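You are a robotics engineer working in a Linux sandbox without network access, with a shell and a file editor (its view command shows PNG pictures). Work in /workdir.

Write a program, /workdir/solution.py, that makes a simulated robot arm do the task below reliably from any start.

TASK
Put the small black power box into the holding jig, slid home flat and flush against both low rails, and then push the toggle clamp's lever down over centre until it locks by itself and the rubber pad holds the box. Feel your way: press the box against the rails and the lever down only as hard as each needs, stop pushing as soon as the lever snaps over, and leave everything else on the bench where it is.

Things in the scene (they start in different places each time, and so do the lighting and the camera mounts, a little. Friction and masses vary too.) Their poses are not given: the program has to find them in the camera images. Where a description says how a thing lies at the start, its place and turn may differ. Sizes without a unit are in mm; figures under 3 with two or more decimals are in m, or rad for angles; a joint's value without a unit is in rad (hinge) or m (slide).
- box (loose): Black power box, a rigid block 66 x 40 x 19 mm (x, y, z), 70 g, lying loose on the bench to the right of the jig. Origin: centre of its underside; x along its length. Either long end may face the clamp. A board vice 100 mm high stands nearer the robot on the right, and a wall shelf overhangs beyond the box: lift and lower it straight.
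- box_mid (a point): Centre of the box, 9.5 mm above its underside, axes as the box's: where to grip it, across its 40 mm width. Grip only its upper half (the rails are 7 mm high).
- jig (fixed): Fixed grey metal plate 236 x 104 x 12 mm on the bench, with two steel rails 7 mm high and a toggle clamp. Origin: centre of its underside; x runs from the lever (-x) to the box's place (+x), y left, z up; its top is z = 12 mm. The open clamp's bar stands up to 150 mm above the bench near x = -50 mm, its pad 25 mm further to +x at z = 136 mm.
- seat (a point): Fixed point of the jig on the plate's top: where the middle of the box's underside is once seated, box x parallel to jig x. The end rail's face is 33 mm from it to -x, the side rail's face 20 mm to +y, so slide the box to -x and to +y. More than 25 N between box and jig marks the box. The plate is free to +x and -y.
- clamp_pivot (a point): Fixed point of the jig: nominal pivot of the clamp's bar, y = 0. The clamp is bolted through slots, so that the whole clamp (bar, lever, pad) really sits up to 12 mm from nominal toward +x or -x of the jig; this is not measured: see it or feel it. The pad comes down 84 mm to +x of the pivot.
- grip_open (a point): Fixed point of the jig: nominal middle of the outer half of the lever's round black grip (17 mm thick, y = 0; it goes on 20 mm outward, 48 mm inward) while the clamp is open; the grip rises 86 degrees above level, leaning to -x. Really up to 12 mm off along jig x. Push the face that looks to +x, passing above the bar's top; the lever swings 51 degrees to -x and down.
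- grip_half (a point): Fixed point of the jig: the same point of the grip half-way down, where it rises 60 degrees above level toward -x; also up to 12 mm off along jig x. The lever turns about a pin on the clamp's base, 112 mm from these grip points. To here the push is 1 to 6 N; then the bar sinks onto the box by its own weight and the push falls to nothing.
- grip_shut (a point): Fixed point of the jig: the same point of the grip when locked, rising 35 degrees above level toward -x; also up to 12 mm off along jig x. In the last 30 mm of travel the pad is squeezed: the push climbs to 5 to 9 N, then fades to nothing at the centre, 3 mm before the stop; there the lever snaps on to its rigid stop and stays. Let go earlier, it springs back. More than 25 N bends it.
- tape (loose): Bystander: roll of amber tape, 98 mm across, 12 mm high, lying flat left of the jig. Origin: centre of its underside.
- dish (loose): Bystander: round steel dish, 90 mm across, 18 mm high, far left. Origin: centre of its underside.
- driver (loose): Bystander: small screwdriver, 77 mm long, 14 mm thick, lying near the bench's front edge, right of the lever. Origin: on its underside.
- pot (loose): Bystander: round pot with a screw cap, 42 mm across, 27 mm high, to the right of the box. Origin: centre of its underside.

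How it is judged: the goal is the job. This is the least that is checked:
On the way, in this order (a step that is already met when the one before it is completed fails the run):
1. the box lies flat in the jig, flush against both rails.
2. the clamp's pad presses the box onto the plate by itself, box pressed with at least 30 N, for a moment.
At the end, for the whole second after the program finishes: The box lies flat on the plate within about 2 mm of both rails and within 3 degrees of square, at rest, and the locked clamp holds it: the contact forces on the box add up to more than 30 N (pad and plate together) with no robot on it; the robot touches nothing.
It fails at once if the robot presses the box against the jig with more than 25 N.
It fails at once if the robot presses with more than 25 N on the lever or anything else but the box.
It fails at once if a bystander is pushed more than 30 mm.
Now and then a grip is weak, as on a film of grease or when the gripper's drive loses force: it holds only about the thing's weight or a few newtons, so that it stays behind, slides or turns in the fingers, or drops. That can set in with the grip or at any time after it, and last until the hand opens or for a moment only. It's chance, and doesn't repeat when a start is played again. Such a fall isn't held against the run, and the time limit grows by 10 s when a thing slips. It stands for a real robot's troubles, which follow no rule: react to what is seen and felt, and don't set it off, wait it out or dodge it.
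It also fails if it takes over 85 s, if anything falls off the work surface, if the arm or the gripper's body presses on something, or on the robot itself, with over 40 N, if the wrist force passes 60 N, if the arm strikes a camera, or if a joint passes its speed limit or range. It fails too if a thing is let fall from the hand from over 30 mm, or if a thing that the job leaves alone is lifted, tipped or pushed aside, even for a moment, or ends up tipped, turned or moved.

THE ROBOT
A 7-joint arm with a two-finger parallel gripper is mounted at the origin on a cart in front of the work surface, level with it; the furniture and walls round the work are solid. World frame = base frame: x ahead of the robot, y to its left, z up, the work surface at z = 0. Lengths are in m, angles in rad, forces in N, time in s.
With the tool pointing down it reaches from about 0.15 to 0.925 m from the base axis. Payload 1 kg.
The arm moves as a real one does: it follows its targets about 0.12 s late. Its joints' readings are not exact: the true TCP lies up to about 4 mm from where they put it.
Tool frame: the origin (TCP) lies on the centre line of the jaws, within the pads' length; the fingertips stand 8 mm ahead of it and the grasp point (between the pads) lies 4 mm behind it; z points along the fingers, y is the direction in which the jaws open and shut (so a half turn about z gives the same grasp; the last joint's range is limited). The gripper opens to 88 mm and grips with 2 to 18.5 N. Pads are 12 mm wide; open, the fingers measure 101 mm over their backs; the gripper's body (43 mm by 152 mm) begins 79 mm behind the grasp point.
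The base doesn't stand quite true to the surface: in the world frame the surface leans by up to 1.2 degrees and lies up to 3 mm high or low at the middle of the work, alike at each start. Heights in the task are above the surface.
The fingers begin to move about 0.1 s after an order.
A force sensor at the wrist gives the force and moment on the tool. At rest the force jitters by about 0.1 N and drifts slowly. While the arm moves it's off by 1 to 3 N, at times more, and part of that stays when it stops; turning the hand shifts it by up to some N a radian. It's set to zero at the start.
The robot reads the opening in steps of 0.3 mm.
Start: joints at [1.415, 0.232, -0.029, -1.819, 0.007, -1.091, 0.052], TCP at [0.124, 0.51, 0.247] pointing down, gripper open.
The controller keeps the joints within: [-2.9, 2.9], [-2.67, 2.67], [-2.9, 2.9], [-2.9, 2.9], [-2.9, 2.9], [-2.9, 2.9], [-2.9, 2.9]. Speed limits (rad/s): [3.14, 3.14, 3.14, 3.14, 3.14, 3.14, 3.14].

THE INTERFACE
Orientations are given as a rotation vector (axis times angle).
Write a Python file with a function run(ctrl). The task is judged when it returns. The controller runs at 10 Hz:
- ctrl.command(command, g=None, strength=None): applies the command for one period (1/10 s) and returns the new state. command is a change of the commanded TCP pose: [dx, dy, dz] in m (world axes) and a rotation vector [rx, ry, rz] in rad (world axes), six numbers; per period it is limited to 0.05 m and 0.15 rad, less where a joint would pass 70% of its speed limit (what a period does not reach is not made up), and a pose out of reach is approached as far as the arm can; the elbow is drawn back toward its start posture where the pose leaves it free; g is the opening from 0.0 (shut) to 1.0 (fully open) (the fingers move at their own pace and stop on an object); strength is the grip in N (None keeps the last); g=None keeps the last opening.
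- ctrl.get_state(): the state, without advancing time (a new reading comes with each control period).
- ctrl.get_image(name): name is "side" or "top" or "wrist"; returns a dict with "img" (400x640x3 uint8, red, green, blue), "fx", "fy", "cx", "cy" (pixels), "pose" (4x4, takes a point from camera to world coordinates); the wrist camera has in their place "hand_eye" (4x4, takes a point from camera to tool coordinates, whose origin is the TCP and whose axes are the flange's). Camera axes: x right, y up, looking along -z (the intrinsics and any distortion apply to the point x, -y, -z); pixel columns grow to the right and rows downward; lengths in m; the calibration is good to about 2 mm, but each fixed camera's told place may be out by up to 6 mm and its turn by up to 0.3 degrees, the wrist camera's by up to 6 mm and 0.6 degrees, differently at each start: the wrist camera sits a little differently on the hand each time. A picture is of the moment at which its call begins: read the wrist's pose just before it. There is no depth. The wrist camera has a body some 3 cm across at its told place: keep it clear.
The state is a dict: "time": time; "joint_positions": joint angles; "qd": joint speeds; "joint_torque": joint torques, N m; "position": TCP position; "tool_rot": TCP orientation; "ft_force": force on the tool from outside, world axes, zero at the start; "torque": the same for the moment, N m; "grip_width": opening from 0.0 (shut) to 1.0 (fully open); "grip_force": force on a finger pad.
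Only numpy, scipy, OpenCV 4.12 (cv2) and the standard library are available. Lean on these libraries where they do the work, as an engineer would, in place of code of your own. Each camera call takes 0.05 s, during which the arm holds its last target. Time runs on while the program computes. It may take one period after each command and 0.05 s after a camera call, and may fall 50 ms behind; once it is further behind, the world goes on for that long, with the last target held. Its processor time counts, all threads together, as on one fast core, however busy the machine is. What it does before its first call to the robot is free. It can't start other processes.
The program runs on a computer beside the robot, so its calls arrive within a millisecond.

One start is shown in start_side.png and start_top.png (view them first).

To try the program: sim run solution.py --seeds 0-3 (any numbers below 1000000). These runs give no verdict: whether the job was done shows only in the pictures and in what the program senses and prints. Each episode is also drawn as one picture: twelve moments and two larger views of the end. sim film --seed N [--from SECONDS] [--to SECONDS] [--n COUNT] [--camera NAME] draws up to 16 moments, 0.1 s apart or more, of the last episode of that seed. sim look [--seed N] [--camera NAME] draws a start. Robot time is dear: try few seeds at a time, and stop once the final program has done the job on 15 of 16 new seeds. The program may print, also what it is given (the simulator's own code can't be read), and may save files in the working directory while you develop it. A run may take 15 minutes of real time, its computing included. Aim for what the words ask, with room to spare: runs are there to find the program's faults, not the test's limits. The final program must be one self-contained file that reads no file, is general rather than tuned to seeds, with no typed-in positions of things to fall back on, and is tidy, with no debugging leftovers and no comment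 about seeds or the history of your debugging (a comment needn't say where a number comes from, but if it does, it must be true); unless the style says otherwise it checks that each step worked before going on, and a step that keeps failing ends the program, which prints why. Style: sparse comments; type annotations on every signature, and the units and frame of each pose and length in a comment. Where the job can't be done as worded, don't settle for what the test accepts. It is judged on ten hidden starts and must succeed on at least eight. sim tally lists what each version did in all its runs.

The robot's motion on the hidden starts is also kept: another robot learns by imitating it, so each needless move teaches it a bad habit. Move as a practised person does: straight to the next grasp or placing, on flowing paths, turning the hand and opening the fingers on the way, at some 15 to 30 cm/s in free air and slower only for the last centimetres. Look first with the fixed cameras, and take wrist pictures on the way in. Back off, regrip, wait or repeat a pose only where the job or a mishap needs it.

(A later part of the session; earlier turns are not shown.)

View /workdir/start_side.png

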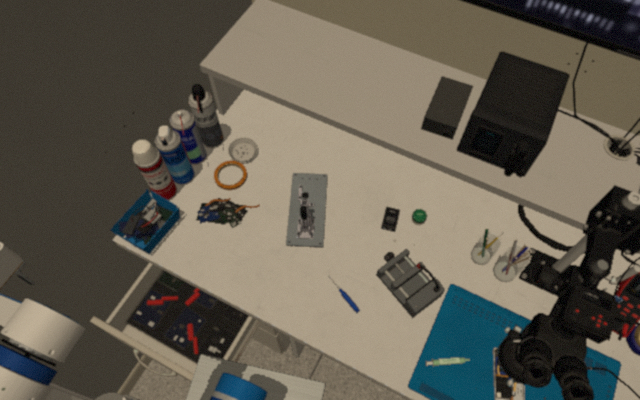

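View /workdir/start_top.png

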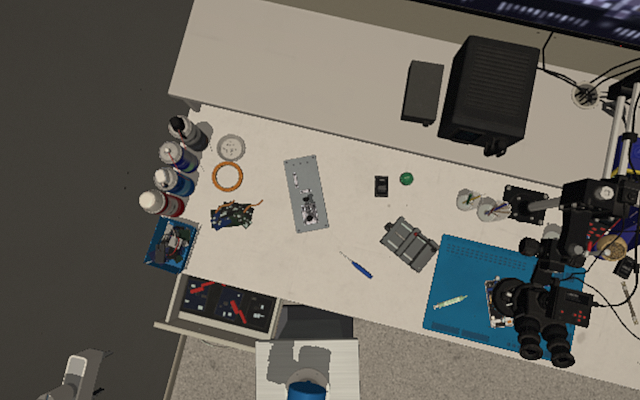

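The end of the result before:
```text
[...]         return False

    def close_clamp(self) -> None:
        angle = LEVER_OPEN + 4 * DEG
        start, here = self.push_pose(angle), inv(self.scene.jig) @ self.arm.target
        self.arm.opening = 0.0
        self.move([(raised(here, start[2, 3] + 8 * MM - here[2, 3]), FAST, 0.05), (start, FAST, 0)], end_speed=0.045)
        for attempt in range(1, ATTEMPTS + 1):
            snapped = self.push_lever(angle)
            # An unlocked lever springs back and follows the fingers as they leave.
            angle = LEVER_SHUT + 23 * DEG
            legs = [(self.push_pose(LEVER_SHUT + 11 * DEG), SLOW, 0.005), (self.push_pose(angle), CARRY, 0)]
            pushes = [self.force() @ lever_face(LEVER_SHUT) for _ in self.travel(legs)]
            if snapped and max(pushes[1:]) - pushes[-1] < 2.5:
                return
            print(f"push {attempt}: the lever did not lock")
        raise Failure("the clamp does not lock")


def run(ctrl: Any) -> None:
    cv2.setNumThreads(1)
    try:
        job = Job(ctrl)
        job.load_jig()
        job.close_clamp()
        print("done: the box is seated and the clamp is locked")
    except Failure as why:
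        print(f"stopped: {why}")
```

```bash
cd /workdir && sed -n 330,640p solution.py
```

```bash
cd /workdir && sim run solution.py --seeds 100-103
```

```text
            blob = cv2.moments(np.maximum(window(spots, centre, ring) - 0.4 * depth, 0))
            found.append(index)
            cells.append(centre - ring + np.array([blob["m10"], blob["m01"]]) / blob["m00"])
    if len(found) < 3:
        return np.zeros(0, int), np.zeros((0, 2))
    return np.array(found), cv2.perspectiveTransform(np.array([cells]), grid[0])[0]


def streak_times(view: View, jig: Array, indices: Array, pixels: Array) -> list[float]:
    """The exposure (s) as told by each small hole: how much longer it shows along the motion than across it."""
    times = []
    for index, pixel in zip(indices, pixels):
        if index not in SMALL_HOLES:
            continue
        to_pixels, size = plan_grid(view, jig @ frame(MARKS[index]), (9 * MM, 9 * MM), 0.5 * MM)
        track = np.array([project(replace(view, lag=lag).matrix(jig), MARKS[index]) for lag in (0, 0.01)])
        start, end, centre = cv2.perspectiveTransform(np.r_[track, [pixel]][None], inv(to_pixels))[0]
        along = (end - start) / 0.01  # cells per second
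        speed = np.hypot(*along)
        if speed < 200:
            continue
        to_pixels[:, 2] += to_pixels[:, :2] @ (centre - np.array(size) // 2)
        patch = np.exp(warp(view.grey, (to_pixels, size)))
        dark = np.median(patch) - patch
        blob = cv2.moments(np.maximum(dark - 0.25 * dark.max(), 0))
        scatter = np.array([[blob["mu20"], blob["mu11"]], [blob["mu11"], blob["mu02"]]]) / (blob["m00"] + 1e-9)
        excess = 2 * along @ scatter @ along / speed ** 2 - np.trace(scatter)
        times.append(min(np.sqrt(12 * max(excess, 0)) / speed, LONGEST_EXPOSURE))
    return times


def find_pad_corners(views: list[View]) -> Array:
    """Pixels of the open pads' tips. Over several pictures only the pads stay black."""
    still = np.exp(np.max([view.grey for view in views], axis=0))
    zoom, found = 4, []
    for side, corner in zip((1, -1), project(views[0].carried_matrix(), PAD_CORNERS)):
        for half in (26, 5):
            patch = cv2.getRectSubPix(still, (2 * half + 1,) * 2, tuple(np.round(corner)))
            black = np.percentile(patch, 2)
            level = 1.6 * black if half > 5 else (black + patch[half, half - 4 * side]) / 2
            dark = cv2.resize(patch, None, fx=zoom, fy=zoom, interpolation=cv2.INTER_CUBIC) <= level
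            _, labels, stats, _ = cv2.connectedComponentsWithStats(dark.astype(np.uint8))
            cells = np.argwhere(labels == 1 + stats[1:, cv2.CC_STAT_AREA].argmax())[:, ::-1]
            outward = cells @ [-side, -0.7]
            tip = cells[outward > outward.max() - 1.5].mean(axis=0)
            corner = np.round(corner) - half + (tip + 0.5) / zoom - 0.5
        found.append(corner)
    return np.array(found)


def outline(matrix: Array, body: Array) -> tuple[Array, Array]:
    """Points along the silhouette of a convex body, and their outward normals in the picture."""
    pixels = project(matrix, body)
    hull = cv2.convexHull(pixels.astype(np.float32), returnPoints=False).ravel()
    points, normals = [], []
    for a, b in zip(hull, np.roll(hull, -1)):
        along = pixels[b] - pixels[a]
        length = np.hypot(*along) + 1e-9
        count = int(length / 4.5 + 0.5)
        points.append(body[a] + np.linspace(0, 1, count + 2)[1:-1, None] * (body[b] - body[a]))
        normals.append(np.tile([along[1] / length, -along[0] / length], (count, 1)))
    return np.concatenate(points), np.concatenate(normals)


def find_clamp_shift(views: list[View], jig: Array) -> float:
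    """How far the clamp sits from the middle of its range along jig x (m), from its black grip and pad."""
    circle = np.arange(0, 360, 30) * DEG
    ball = np.array([[np.cos(a) * np.cos(b), np.sin(a) * np.cos(b), np.sin(b)] for a in circle for b in circle])
    grip = np.concatenate([LEVER_PIN + (LEVER_ARM + d) * lever_axis(LEVER_OPEN) + GRIP_RADIUS * ball
                           for d in (-40 * MM, 12 * MM)])
    pad = OPEN_PAD + [[side * PAD_THICKNESS / 2, PAD_RADIUS * np.cos(a), PAD_RADIUS * np.sin(a)]
                      for a in circle for side in (1, -1)]
    shifts = np.arange(-20, 20.1, 0.5) * MM
    score = np.zeros(len(shifts))
    for view in views:
        matrix = view.matrix(jig)
        for body in (grip, pad):
            points, normals = outline(matrix, body)
            pixels = project(matrix, points + shifts[:, None, None] * [1, 0, 0])
            step = sample(view.grey, pixels + 1.5 * normals) - sample(view.grey, pixels - 1.5 * normals)
            score += (np.clip(step, 0, 1.2) * (sample(view.clear, pixels + 1.5 * normals) > 0.99)).sum(axis=1)
    if score.max() < 1.3 * np.median(score) + 10:
        raise Unseen("the open clamp is not to be seen")
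    return float(shifts[score.argmax()])


def fit_box(view: View, matrix: Array, guess: Array, doubt: Array) -> tuple[Array, float]:
    """Fit the box's silhouette; returns its pose and the share of the visible outline that agrees.

    Poses are in the frame that `matrix` projects into the view; `doubt` is the guess's spread.
    """
    scaled, share = np.zeros(6), 0.0
    for reach in (12, 6, 3, 2):  # pixels
        posed = matrix @ nudged(guess, scaled * doubt)
        points, normals = outline(posed, BOX_HULL)
        pixels = project(posed, points)
        steps = np.arange(-reach - 1.5, reach + 1.6, 0.5)
        probes = pixels[:, None] + steps[:, None] * normals[:, None]
        profile = sample(view.grey, probes)
        rise = profile[:, 4:] - profile[:, :-4]
        beside_peak = abs(steps[1:-1] - steps[2 + rise.argmax(axis=1), None]) <= 1.5
        slope = (np.exp(profile[:, 2:]) - np.exp(profile[:, :-2])) * beside_peak
        weight = np.maximum(slope - 0.4 * slope.max(axis=1, keepdims=True), 0) + 1e-9
        edges = pixels + (weight @ steps[1:-1] / weight.sum(axis=1))[:, None] * normals
        visible = sample(view.clear, probes).min(axis=1) > 0.99
        found = visible & (rise.max(axis=1) > 0.25)
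        if found.sum() < 15:
            return guess, 0.0

        def misfit(trial: Array) -> Array:
            return ((project(matrix @ nudged(guess, trial * doubt), points) - edges) * normals).sum(axis=1)[found]

        scaled = least_squares(lambda x: np.r_[np.arcsinh(2 * misfit(x)) / 2, x], scaled, method="lm", ftol=1e-3).x
        share = (abs(misfit(scaled)) < 1.2).sum() / visible.sum()
    return nudged(guess, scaled * doubt), float(share)


class Scene:
    """What is known of the jig, the shelf and the wrist camera's mount."""

    def __init__(self, jig: Array, shelf: Array, mount: Array) -> None:
        self.jig = self.rough_jig = jig  # world
        self.shelf = self.rough_shelf = shelf  # world
        self.mount = self.told_mount = mount  # tool frame
        self.lag = 0.0  # of the wrist pictures, s
        self.clamp_shift = 0.0  # along jig x, m
        self.pad_pixels = np.zeros((0, 2))
        self.sightings: list[tuple[View, Array, Array]] = []
        self.exposures: list[float] = []  # s
        self.change = np.zeros(13)  # from the rough jig pose, the told mount and half the exposure

    def note_marks(self, view: View, reach: float) -> None:
        indices, pixels = find_marks(view, self.jig, reach)
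        if len(indices):
            self.sightings.append((view, indices, pixels))
            self.exposures += streak_times(view, self.jig, indices, pixels)

    def adjust(self) -> None:
        """Fit the jig's pose and the camera's mount and lag to all marks and fingertips seen so far."""
        if sum(len(indices) for _, indices, _ in self.sightings) < 15:
            raise Unseen("the wrist camera does not find the jig's holes")
        doubt = np.r_[spread((10, 10, 5), (0.6, 0.6, 2)), spread((4, 4, 4), (0.5, 0.5, 0.5)), 0.0015]
        lag = np.percentile(self.exposures or [LONGEST_EXPOSURE / 3], 40) / 2
        views = [view for view, indices, _ in self.sightings for _ in indices]
        to_tool, motion = inv(np.array([view.carrier for view in views])), np.array([view.motion for view in views])
        marks = MARKS[np.concatenate([indices for _, indices, _ in self.sightings])]
        seen = np.concatenate([pixels for _, _, pixels in self.sightings] + [self.pad_pixels])
        weight = np.r_[np.where(marks[:, 2] > PLATE[2] + MM, 1.0, 2.0), 4.0, 4.0][:, None]

        def misfit(scaled: Array) -> Array:
            change = scaled * doubt
            world = apply(nudged(self.rough_jig, change[:6]), marks)
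            tool = np.einsum("nij,nj->ni", to_tool[:, :3, :3], world) + to_tool[:, :3, 3]
            tool += (lag + change[12]) * (motion[:, :3] + np.cross(motion[:, 3:], tool))
            matrix = views[0].lens @ inv(nudged(self.told_mount, change[6:]))[:3]
            return project(matrix, np.r_[tool, PAD_CORNERS]) - seen

        scaled = self.change / doubt
        for soften in (np.asarray, np.arcsinh):
            scaled = least_squares(lambda x: np.r_[soften(weight * misfit(x)).ravel(), x], scaled,
                                   method="lm", ftol=1e-4).x
        error = np.hypot(*misfit(scaled).T)
        if np.median(error) > 2 or error[-2:].max() > 3:
            raise Unseen("the wrist pictures do not agree on the jig and the fingertips")
        self.change = scaled * doubt
        self.jig = nudged(self.rough_jig, self.change[:6])
        self.mount, self.lag = nudged(self.told_mount, self.change[6:]), lag + self.change[12]
        self.shelf = frame(self.jig[:3, 3] - self.rough_jig[:3, 3]) @ self.rough_shelf

    def jig_in(self, view: View) -> Array:
        """The jig's world pose by the marks in one picture, which cancels the errors of that picture's pose."""
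        indices, pixels = find_marks(view, self.jig, 4 * MM)
        matrix, doubt = view.matrix(self.jig), spread((2, 2, 2), (0.1, 0.1, 0.3))

        def misfit(scaled: Array) -> Array:
            off = project(matrix @ nudged(np.eye(4), scaled * doubt), MARKS[indices]) - pixels
            return np.r_[np.arcsinh(2 * off).ravel(), scaled]

        return nudged(self.jig, least_squares(misfit, np.zeros(6), method="lm").x * doubt)

    def calibrated(self, views: list[View]) -> list[View]:
        """Wrist views with the camera's mount and lag as last fitted."""
        return [replace(view, mount=self.mount, lag=self.lag) for view in views]

    def shelf_gap(self, tools: Array) -> float:
        """Least distance (m) from the shelf to the camera or the hand's body over tool poses (jig frame)."""
        parts = np.c_[np.r_[corners(*zip(-BODY_HALF, BODY_HALF), BODY_SPAN), [self.told_mount[:3, 3]]], np.ones(9)]
        seen = inv(self.shelf) @ self.jig @ tools @ parts.T
        return (np.maximum(-seen[:, 0], seen[:, 2]) - np.r_[np.zeros(8), CAMERA_RADIUS]).min()

    def clamp_gap(self, tools: Array) -> float:
        """Least distance (m) from the open clamp to the hand's body over tool poses (jig frame)."""
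        front, top = OPEN_PAD[0] + PAD_THICKNESS / 2, OPEN_PAD[2] + PAD_RADIUS
        clamp = corners(front + self.clamp_shift - np.arange(4) * 25 * MM, (-PAD_RADIUS, PAD_RADIUS), [top])
        seen = inv(tools)[:, :2] @ np.c_[clamp, np.ones(len(clamp))].T
        return np.linalg.norm(np.maximum(abs(seen) - BODY_HALF[:, None], 0), axis=1).min()


# ---------------------------------------------------------------- motion

def plan_path(start: Array, start_speed: float, legs: list[Leg], end_speed: float) -> Array:
    """One tool pose per period along straight legs with rounded corners, in the legs' own frame."""
    flip = hand_down((0, 0, 0))[:3, :3]
    ends = np.array([start] + [leg[0] for leg in legs])
    knots = np.c_[ends[:, :3, 3], TURN_RADIUS * Rotation.from_matrix(ends[:, :3, :3] @ flip).as_euler("ZYX")]
    lengths = np.linalg.norm(np.diff(knots, axis=0), axis=1) + 1e-9
    t = (1 - np.cos(np.linspace(0, np.pi, 25)[1:, None])) / 2
    points, limits, used = [knots[:1]], [[max(start_speed, 0.01)]], 0.0
    for i, (_, speed, rounding) in enumerate(legs):
        corner, previous = knots[i + 1], points[-1][-1]
        rounding = min(rounding, lengths[i] - used, 0.7 * lengths[i + 1]) if i + 1 < len(legs) else 0.0
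        entry = corner + (knots[i] - corner) * rounding / lengths[i]
        points.append(previous + t * (entry - previous))
        limits.append(np.full(len(t), speed))
        if rounding > 0.1 * MM:
            out = corner + (knots[i + 2] - corner) * rounding / lengths[i + 1]
            points.append((1 - t) ** 2 * entry + 2 * t * (1 - t) * corner + t ** 2 * out)
            bend = np.linalg.norm(entry + out - 2 * corner) + 1e-9
            cornering = min(speed, legs[i + 1][1], rounding * np.sqrt(2 * ACCELERATION / bend))
            limits.append(np.full(len(t), cornering))
        used = rounding
    path, speeds = np.concatenate(points), np.concatenate(limits)
    steps = np.linalg.norm(np.diff(path, axis=0), axis=1) + 1e-9
    speeds[-1] = end_speed
    gain = 2 * ACCELERATION * np.r_[0, np.cumsum(steps)]
    squares = np.minimum.accumulate(speeds ** 2 - gain) + gain
    speeds = np.sqrt(abs(np.minimum.accumulate((squares + gain)[::-1])[::-1] - gain))
    times = np.r_[0, np.cumsum(2 * steps / (speeds[1:] + speeds[:-1] + 1e-9))]
    ticks = np.linspace(0, times[-1], max(1, round(times[-1] / PERIOD)) + 1)[1:]
    rows = np.array([np.interp(ticks, times, column) for column in path.T]).T
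    poses = np.tile(np.eye(4), (len(rows), 1, 1))
    poses[:, :3, 3] = rows[:, :3]
    poses[:, :3, :3] = Rotation.from_euler("ZYX", rows[:, 3:] / TURN_RADIUS).as_matrix() @ flip
    return poses


class Arm:
    """The robot, with its commanded and measured tool poses in the world frame."""

    def __init__(self, ctrl: Any) -> None:
        self.ctrl = ctrl
        self.state = ctrl.get_state()
        self.target = self.pose
        self.speed = 0.0  # as ordered, m/s
        self.motion = np.zeros(6)  # measured, along and about the tool's axes, m/s and rad/s
        self.opening = STROKE  # as ordered, m

    @property
    def pose(self) -> Array:
        return frame(self.state["position"], self.state["tool_rot"])

    @property
    def gap(self) -> float:
        return self.state["grip_width"] * STROKE

    @property
    def force(self) -> Array:
        return np.asarray(self.state["ft_force"])

    def step(self, target: Array) -> None:
        shift = target[:3, 3] - self.target[:3, 3]
        turn = Rotation.from_matrix(target[:3, :3] @ self.target[:3, :3].T).as_rotvec()
        before, then = self.pose, self.state["time"]
        self.state = self.ctrl.command(np.r_[shift, turn], g=self.opening / STROKE, strength=GRIP_FORCE)
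        self.target, self.speed = target, float(np.linalg.norm(shift)) / PERIOD
        self.motion = change_between(before, self.pose) / (self.state["time"] - then)

    def wait_for(self, done: Callable[[], bool], periods: int) -> None:
        for _ in range(periods):
            if done():
                return
            self.step(self.target)


# ---------------------------------------------------------------- the job

def grasp_pose(box: Array, lean: float) -> Array:
    """Tool pose in the box frame; higher than usual if the box (jig frame) lies right beside the plate."""
    under_fingers = corners((-8 * MM, 8 * MM), np.outer((1, -1), (21, 29, 37)).ravel() * MM, [GRIP_HEIGHT])
    tips = apply(box, under_fingers)
    height = GRIP_HEIGHT + max((ground_height(tips) + MM - tips[:, 2]).max(), 0)
    return hand_down((0, 0, height + TIP_HALF_WIDTH * np.sin(lean)), lean=lean) @ frame((0, 0, -TIP_AHEAD))


def seat_error(box: Array) -> float:
    """Widest gap (m) along either rail, or rise of a corner, for a box pose (jig frame)."""
    sole = corners(*zip(-BOX[:2] / 2, BOX[:2] / 2), [0])
    return abs(apply(box, sole) - SEAT - sole).max()


class Job:
    def __init__(self, ctrl: Any) -> None:
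        self.ctrl = ctrl
        self.arm = Arm(ctrl)
        picture = ctrl.get_image("wrist")
        self.first_view = make_view(picture, np.asarray(picture["hand_eye"]), self.arm.pose, self.arm.motion)
        self.scene, self.box = self.survey()  # where the box last rested, jig frame
        self.grasp = grasp_pose(self.box, 0)  # the tool in the box frame
        self.carry_height = LOW_CARRY  # m

    def survey(self) -> tuple[Scene, Array]:
        """Find the jig, the shelf and the box (jig frame) with a fixed camera."""
        for name in ("top", "side"):
            picture = self.ctrl.get_image(name)
            view = make_view(picture, np.asarray(picture["pose"]), np.eye(4), np.zeros(6))
            jig, jig_score = find_jig(view)
            right_of_jig = frame(jig[:3, 3] + [0, -0.24, 0.8 * BOX[2]], (0, 0, heading(jig)))
            box, box_score = find_box(view, right_of_jig, 0.18, 82.5 * DEG, 3 * MM)
            if jig_score > 0.5 and box_score > 0.35:
                scene, box = Scene(jig, find_shelf(view, jig), self.first_view.mount), inv(jig) @ box
                return scene, resting_pose(*box[:2, 3], heading(box))
```

```text
seed 100: ran (18.8 s)
  peaks (forces smoothed over 0.04 s; joint_speed as a share of its limit): {'wrist_N': 7.02, 'joint_speed': 0.15}
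  printed:
    attempt 1: the box slipped out of the fingers
    box seated to within 0.5 mm
    lever snapped over after a push of 6.7 N
    done: the box is seated and the clamp is locked
seed 101: ran (15.9 s)
  peaks (forces smoothed over 0.04 s; joint_speed as a share of its limit): {'wrist_N': 6.96, 'joint_speed': 0.19}
  printed:
    box seated to within 0.7 mm
    lever snapped over after a push of 7.2 N
    done: the box is seated and the clamp is locked
seed 102: ran (15.8 s)
  peaks (forces smoothed over 0.04 s; joint_speed as a share of its limit): {'wrist_N': 7.03, 'joint_speed': 0.18}
  printed:
    box seated to within 0.3 mm
    lever snapped over after a push of 6.8 N
    done: the box is seated and the clamp is locked
seed 103: ran (16.55 s)
  peaks (forces smoothed over 0.04 s; joint_speed as a share of its limit): {'wrist_N': 7.12, 'joint_speed': 0.15}
  printed:
    box seated to within 0.5 mm
    lever snapped over after a push of 7.7 N
    done: the box is seated and the clamp is locked
seed 100 drawn, picture: /workdir/pics/film_44_100.png
seed 101 drawn, picture: /workdir/pics/film_44_101.png
seed 102 drawn, picture: /workdir/pics/film_44_102.png
seed 103 drawn, picture: /workdir/pics/film_44_103.png
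4 run
```

View /workdir/pics/film_44_100.png

View /workdir/pics/film_44_103.png

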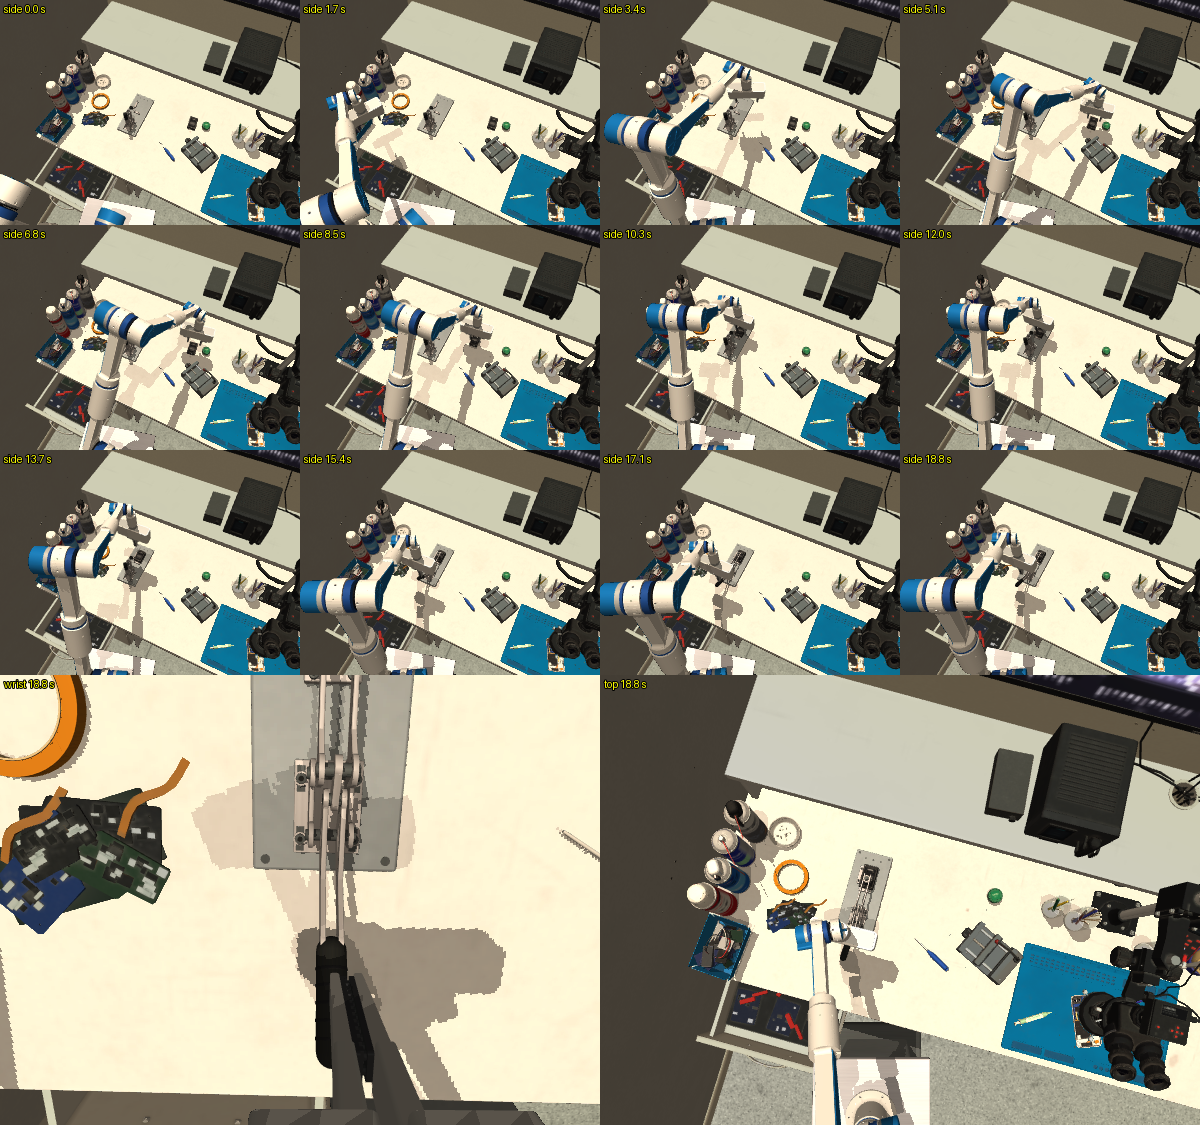

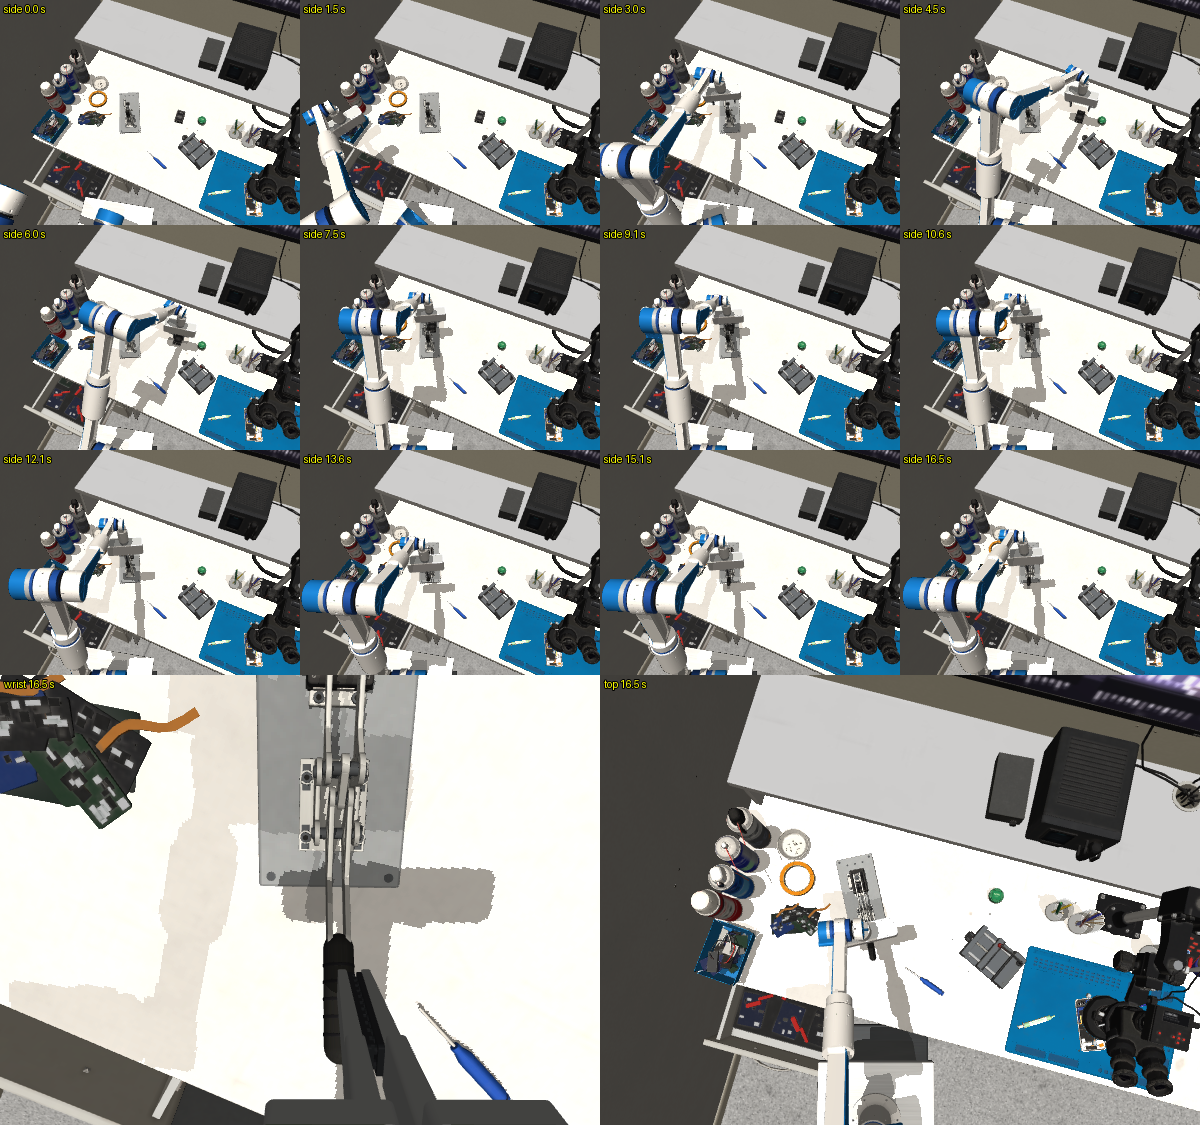

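```bash
cd /workdir && sim run solution.py --seeds 104-107
```

```text
seed 104: ran (16.4 s)
  peaks (forces smoothed over 0.04 s; joint_speed as a share of its limit): {'wrist_N': 7.78, 'joint_speed': 0.18}
  printed:
    box seated to within 0.2 mm
    lever snapped over after a push of 6.9 N
    done: the box is seated and the clamp is locked
seed 105: ran (15.2 s)
  peaks (forces smoothed over 0.04 s; joint_speed as a share of its limit): {'wrist_N': 7.0, 'joint_speed': 0.19}
  printed:
    box seated to within 0.5 mm
    lever snapped over after a push of 6.5 N
    done: the box is seated and the clamp is locked
seed 106: ran (15.6 s)
  peaks (forces smoothed over 0.04 s; joint_speed as a share of its limit): {'wrist_N': 6.89, 'joint_speed': 0.27}
  printed:
    box seated to within 0.2 mm
    lever snapped over after a push of 7.4 N
    done: the box is seated and the clamp is locked
seed 107: ran (16.75 s)
  peaks (forces smoothed over 0.04 s; joint_speed as a share of its limit): {'wrist_N': 7.28, 'joint_speed': 0.16}
  printed:
    box seated to within 0.1 mm
    lever snapped over after a push of 7.6 N
    done: the box is seated and the clamp is locked
seed 104 drawn, picture: /workdir/pics/film_48_104.png
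seed 105 drawn, picture: /workdir/pics/film_48_105.png
seed 106 drawn, picture: /workdir/pics/film_48_106.png
seed 107 drawn, picture: /workdir/pics/film_48_107.png
4 run
```

```bash
cd /workdir && sim run solution.py --seeds 108-111
```

```text
seed 108: ran (16.85 s)
  peaks (forces smoothed over 0.04 s; joint_speed as a share of its limit): {'wrist_N': 7.32, 'joint_speed': 0.18}
  printed:
    box seated to within 0.6 mm
    lever snapped over after a push of 7.2 N
    done: the box is seated and the clamp is locked
seed 109: ran (17.2 s)
  peaks (forces smoothed over 0.04 s; joint_speed as a share of its limit): {'wrist_N': 6.97, 'joint_speed': 0.22}
  printed:
    box seated to within 0.2 mm
    lever snapped over after a push of 7.2 N
    done: the box is seated and the clamp is locked
seed 110: ran (15.86 s, 0.06 s of it while the program computed)
  peaks (forces smoothed over 0.04 s; joint_speed as a share of its limit): {'wrist_N': 8.54, 'joint_speed': 0.18}
  printed:
    box seated to within 0.7 mm
    lever snapped over after a push of 6.8 N
    done: the box is seated and the clamp is locked
seed 111: ran (15.6 s)
  peaks (forces smoothed over 0.04 s; joint_speed as a share of its limit): {'wrist_N': 7.12, 'joint_speed': 0.17}
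  printed:
    box seated to within 0.8 mm
    lever snapped over after a push of 6.4 N
    done: the box is seated and the clamp is locked
seed 108 drawn, picture: /workdir/pics/film_52_108.png
seed 109 drawn, picture: /workdir/pics/film_52_109.png
seed 110 drawn, picture: /workdir/pics/film_52_110.png
seed 111 drawn, picture: /workdir/pics/film_52_111.png
4 run
```

```bash
cd /workdir && sim run solution.py --seeds 112-115
```

```text
seed 112: ran (15.92 s, 0.07 s of it while the program computed)
  peaks (forces smoothed over 0.04 s; joint_speed as a share of its limit): {'wrist_N': 7.96, 'joint_speed': 0.2}
  printed:
    box seated to within 0.3 mm
    lever snapped over after a push of 7.3 N
    done: the box is seated and the clamp is locked
seed 113: ran (17.1 s)
  peaks (forces smoothed over 0.04 s; joint_speed as a share of its limit): {'wrist_N': 7.06, 'joint_speed': 0.16}
  printed:
    box seated to within 0.3 mm
    lever snapped over after a push of 7.4 N
    done: the box is seated and the clamp is locked
seed 114: ran (16.05 s)
  peaks (forces smoothed over 0.04 s; joint_speed as a share of its limit): {'wrist_N': 7.3, 'joint_speed': 0.32}
  printed:
    box seated to within 0.5 mm
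    lever snapped over after a push of 7.5 N
    done: the box is seated and the clamp is locked
seed 115: ran (16.25 s)
  peaks (forces smoothed over 0.04 s; joint_speed as a share of its limit): {'wrist_N': 7.1, 'joint_speed': 0.18}
  printed:
    box seated to within 0.3 mm
    lever snapped over after a push of 7.2 N
    done: the box is seated and the clamp is locked
seed 112 drawn, picture: /workdir/pics/film_56_112.png
seed 113 drawn, picture: /workdir/pics/film_56_113.png
seed 114 drawn, picture: /workdir/pics/film_56_114.png
seed 115 drawn, picture: /workdir/pics/film_56_115.png
4 run
```

```bash
cd /workdir && python3 -c "
import cv2,glob,numpy as np
T=[];W=[]
for s in range(100,116):
    im=cv2.imread(sorted(glob.glob(f'pics/film_*_{s}.png'))[-1])
    t=cv2.resize(im[800:1020,740:1030],None,fx=1.5,fy=1.5,interpolation=cv2.INTER_CUBIC)
    w=cv2.resize(im[675:,:600],(400,300),interpolation=cv2.INTER_AREA)
    for a in (t,w): cv2.putText(a,str(s),(5,40),0,0.8,(0,0,255),2)
    T.append(t);W.append(w)
g=lambda L:np.vstack([np.hstack(L[i:i+4]) for i in range(0,16,4)])
cv2.imwrite('ends_top.png',g(T));cv2.imwrite('ends_wrist.png',g(W))
"; sim tally
```

View /workdir/ends_top.png

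View /workdir/ends_wrist.png

```text
versions 1-8: 18 runs
version 9, dev.py: 2 runs, on seeds 3,7; peak wrist force 17 N, highest fall 8 mm, largest shift of a thing to be left alone 0 mm
version 10, dev.py: 2 runs, on seeds 7-8; peak wrist force 8 N, highest fall 8 mm, largest shift of a thing to be left alone 0 mm
version 11, dev.py: 2 runs, on seeds 9,11; peak wrist force 7 N, highest fall 4 mm, largest shift of a thing to be left alone 0 mm
version 12, dev.py: 2 runs, on seeds 8,12; peak wrist force 7 N, highest fall 4 mm, largest shift of a thing to be left alone 0 mm
version 13, dev.py: 1 runs, on seeds 13; peak wrist force 9 N, highest fall 4 mm, largest shift of a thing to be left alone 0 mm
version 14, dev.py: 1 runs, on seeds 16; peak wrist force 6 N, highest fall 0 mm, largest shift of a thing to be left alone 0 mm
version 15, dev.py: 1 runs, on seeds 13; peak wrist force 7 N, highest fall 4 mm, largest shift of a thing to be left alone 0 mm
version 16, dev.py: 1 runs, on seeds 17; peak wrist force 7 N, highest fall 0 mm, largest shift of a thing to be left alone 0 mm
version 17, dev.py: 4 runs, on seeds 23,50,56,60; peak wrist force 7 N, highest fall 0 mm, largest shift of a thing to be left alone 0 mm
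version 18, dev.py: 4 runs, on seeds 4,35,41,60; peak wrist force 8 N, highest fall 0 mm, largest shift of a thing to be left alone 0 mm
version 19, dev.py: 2 runs, on seeds 14-15; peak wrist force 10 N, highest fall 0 mm, largest shift of a thing to be left alone 0 mm
version 20, solution.py as it stands: 16 runs, on seeds 100-115; peak wrist force 8 N, highest fall 0 mm, largest shift of a thing to be left alone 0 mm
```

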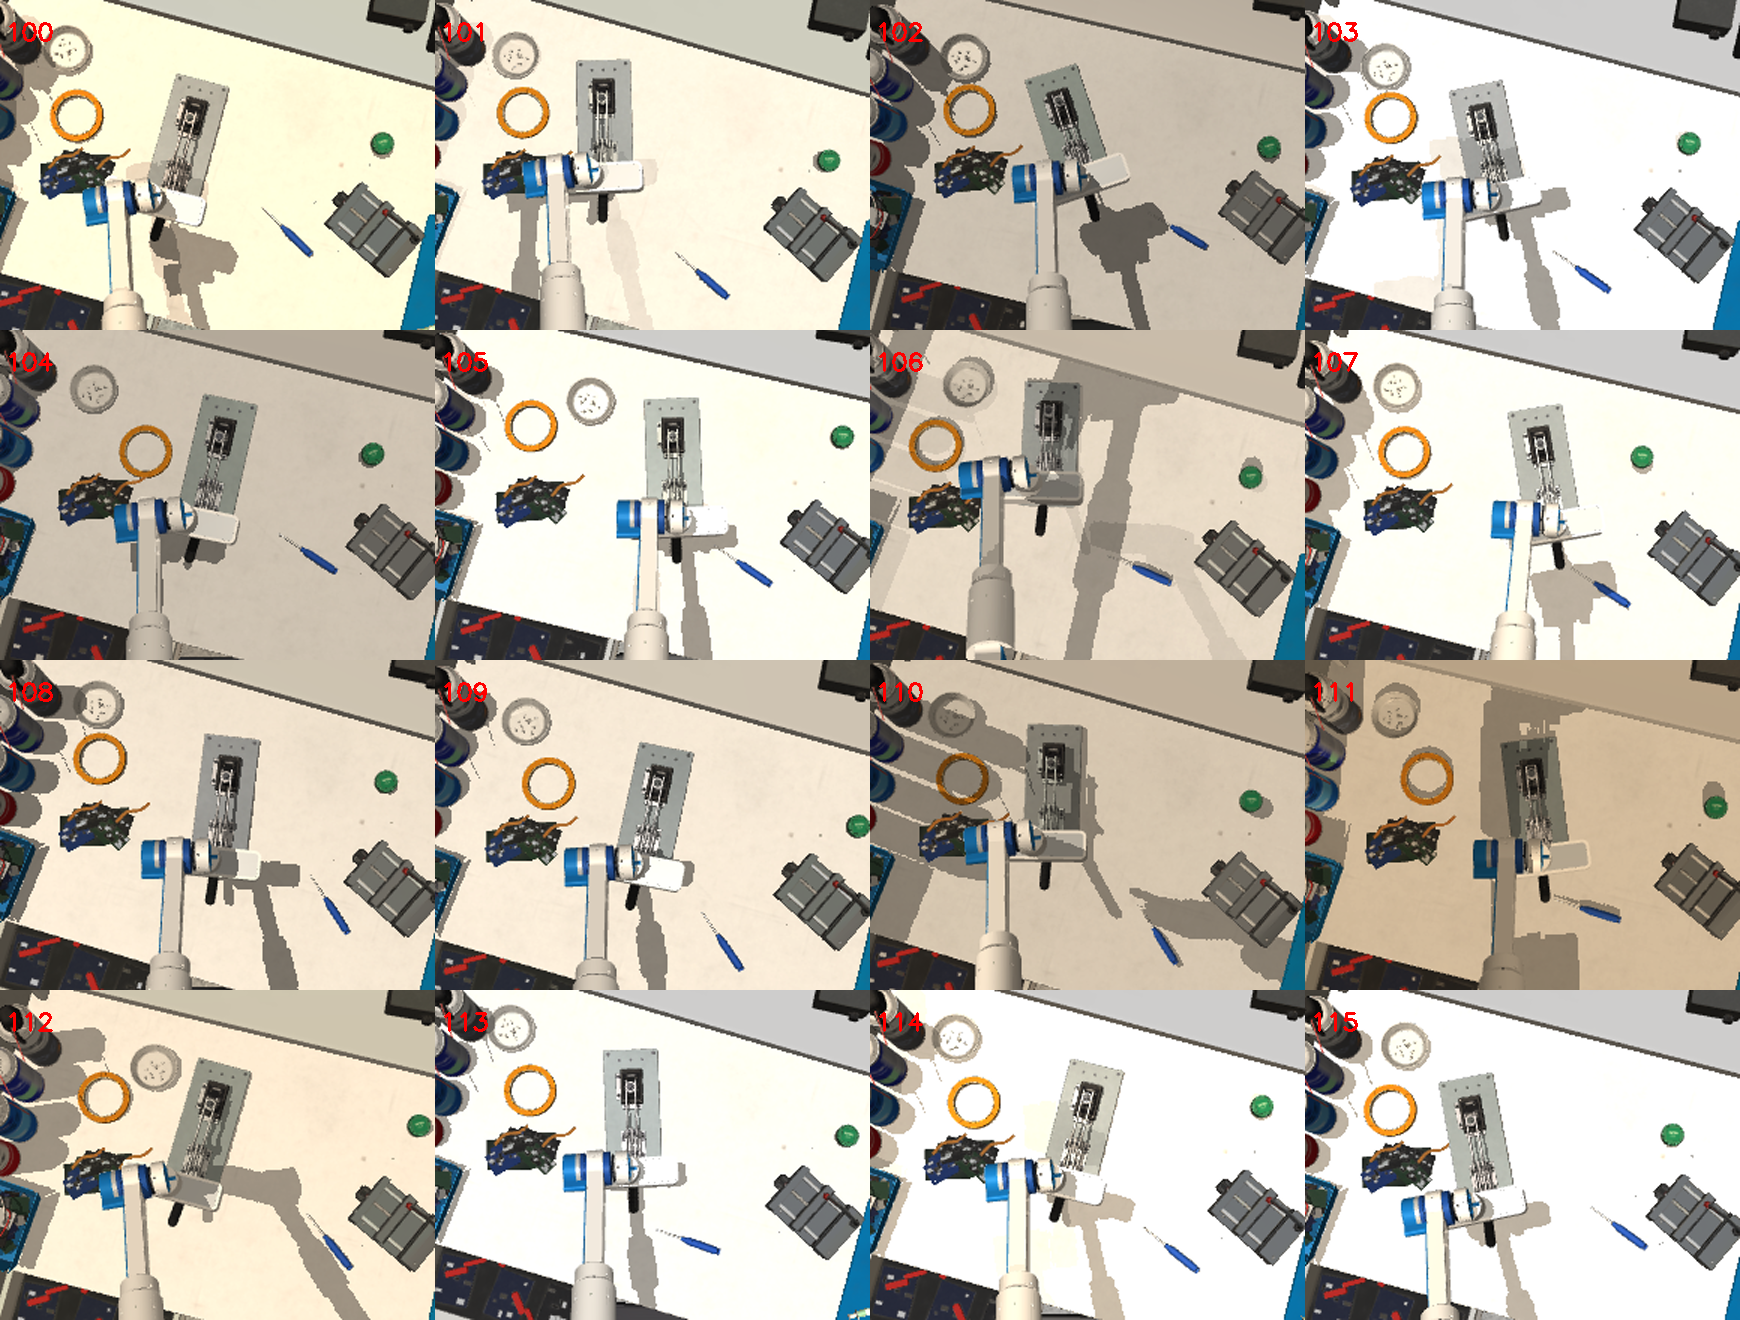

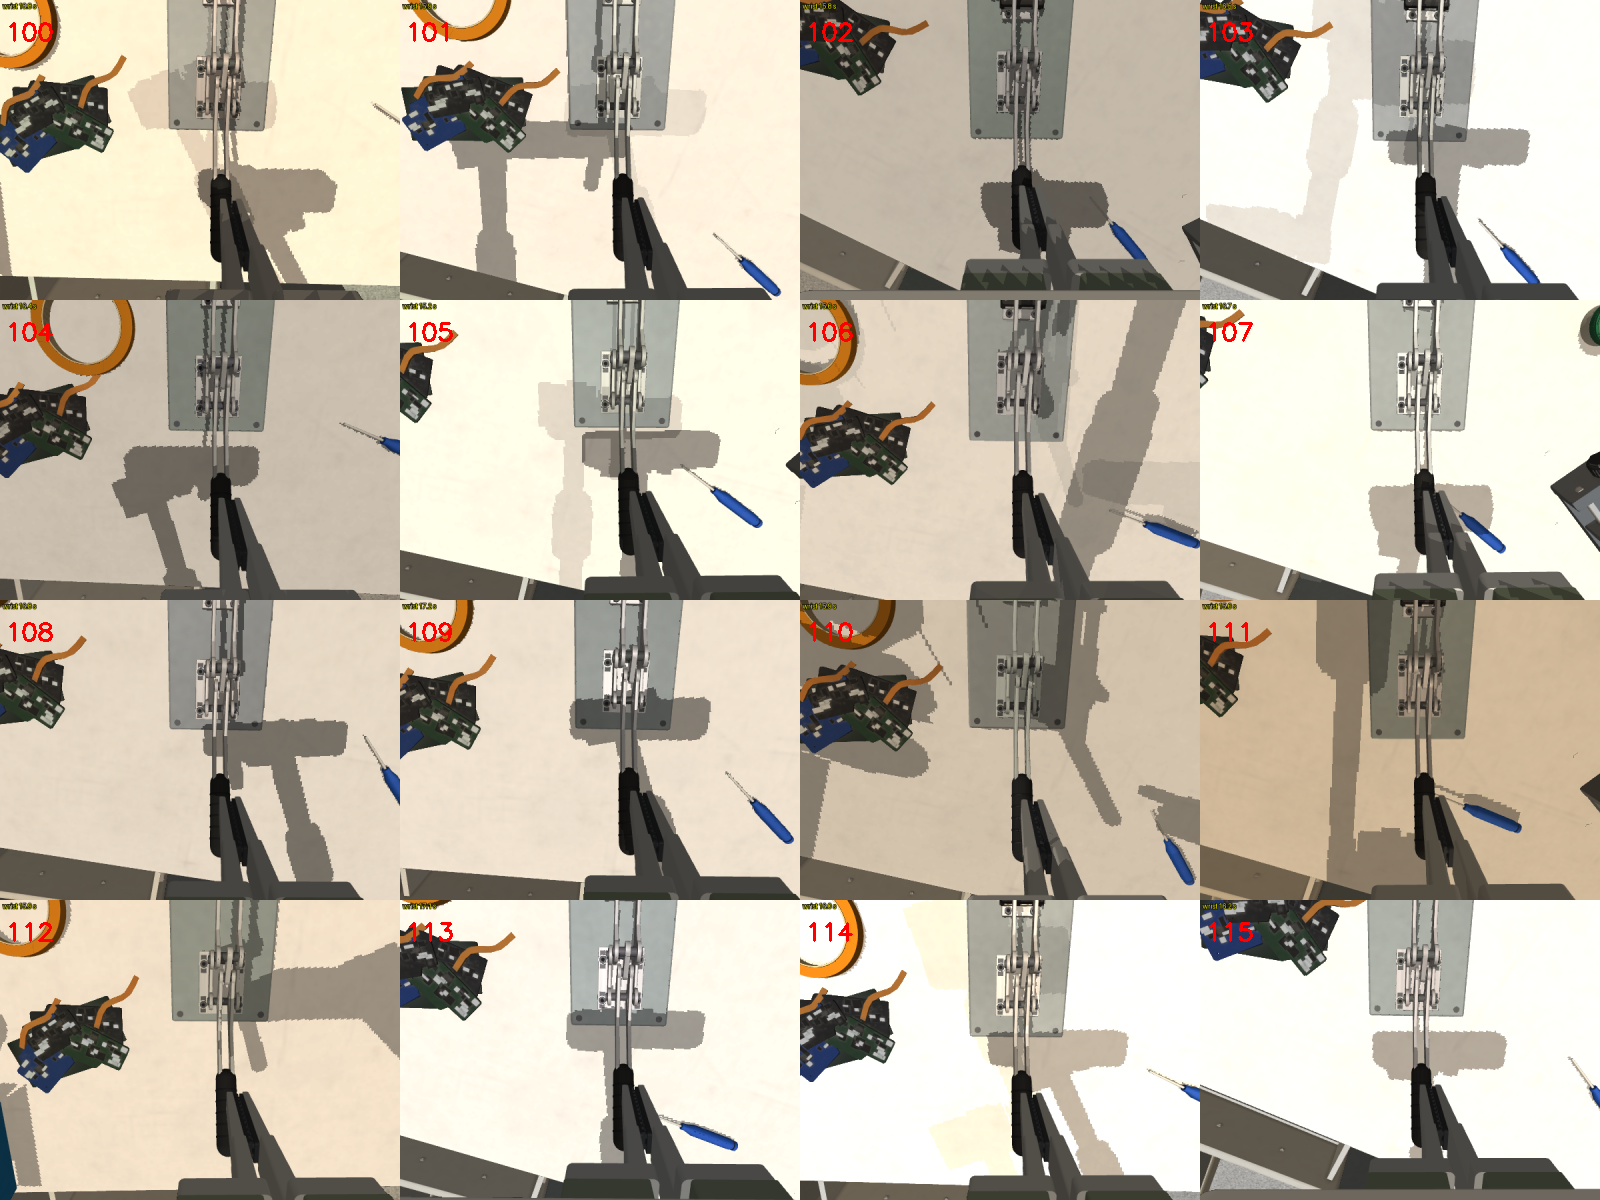

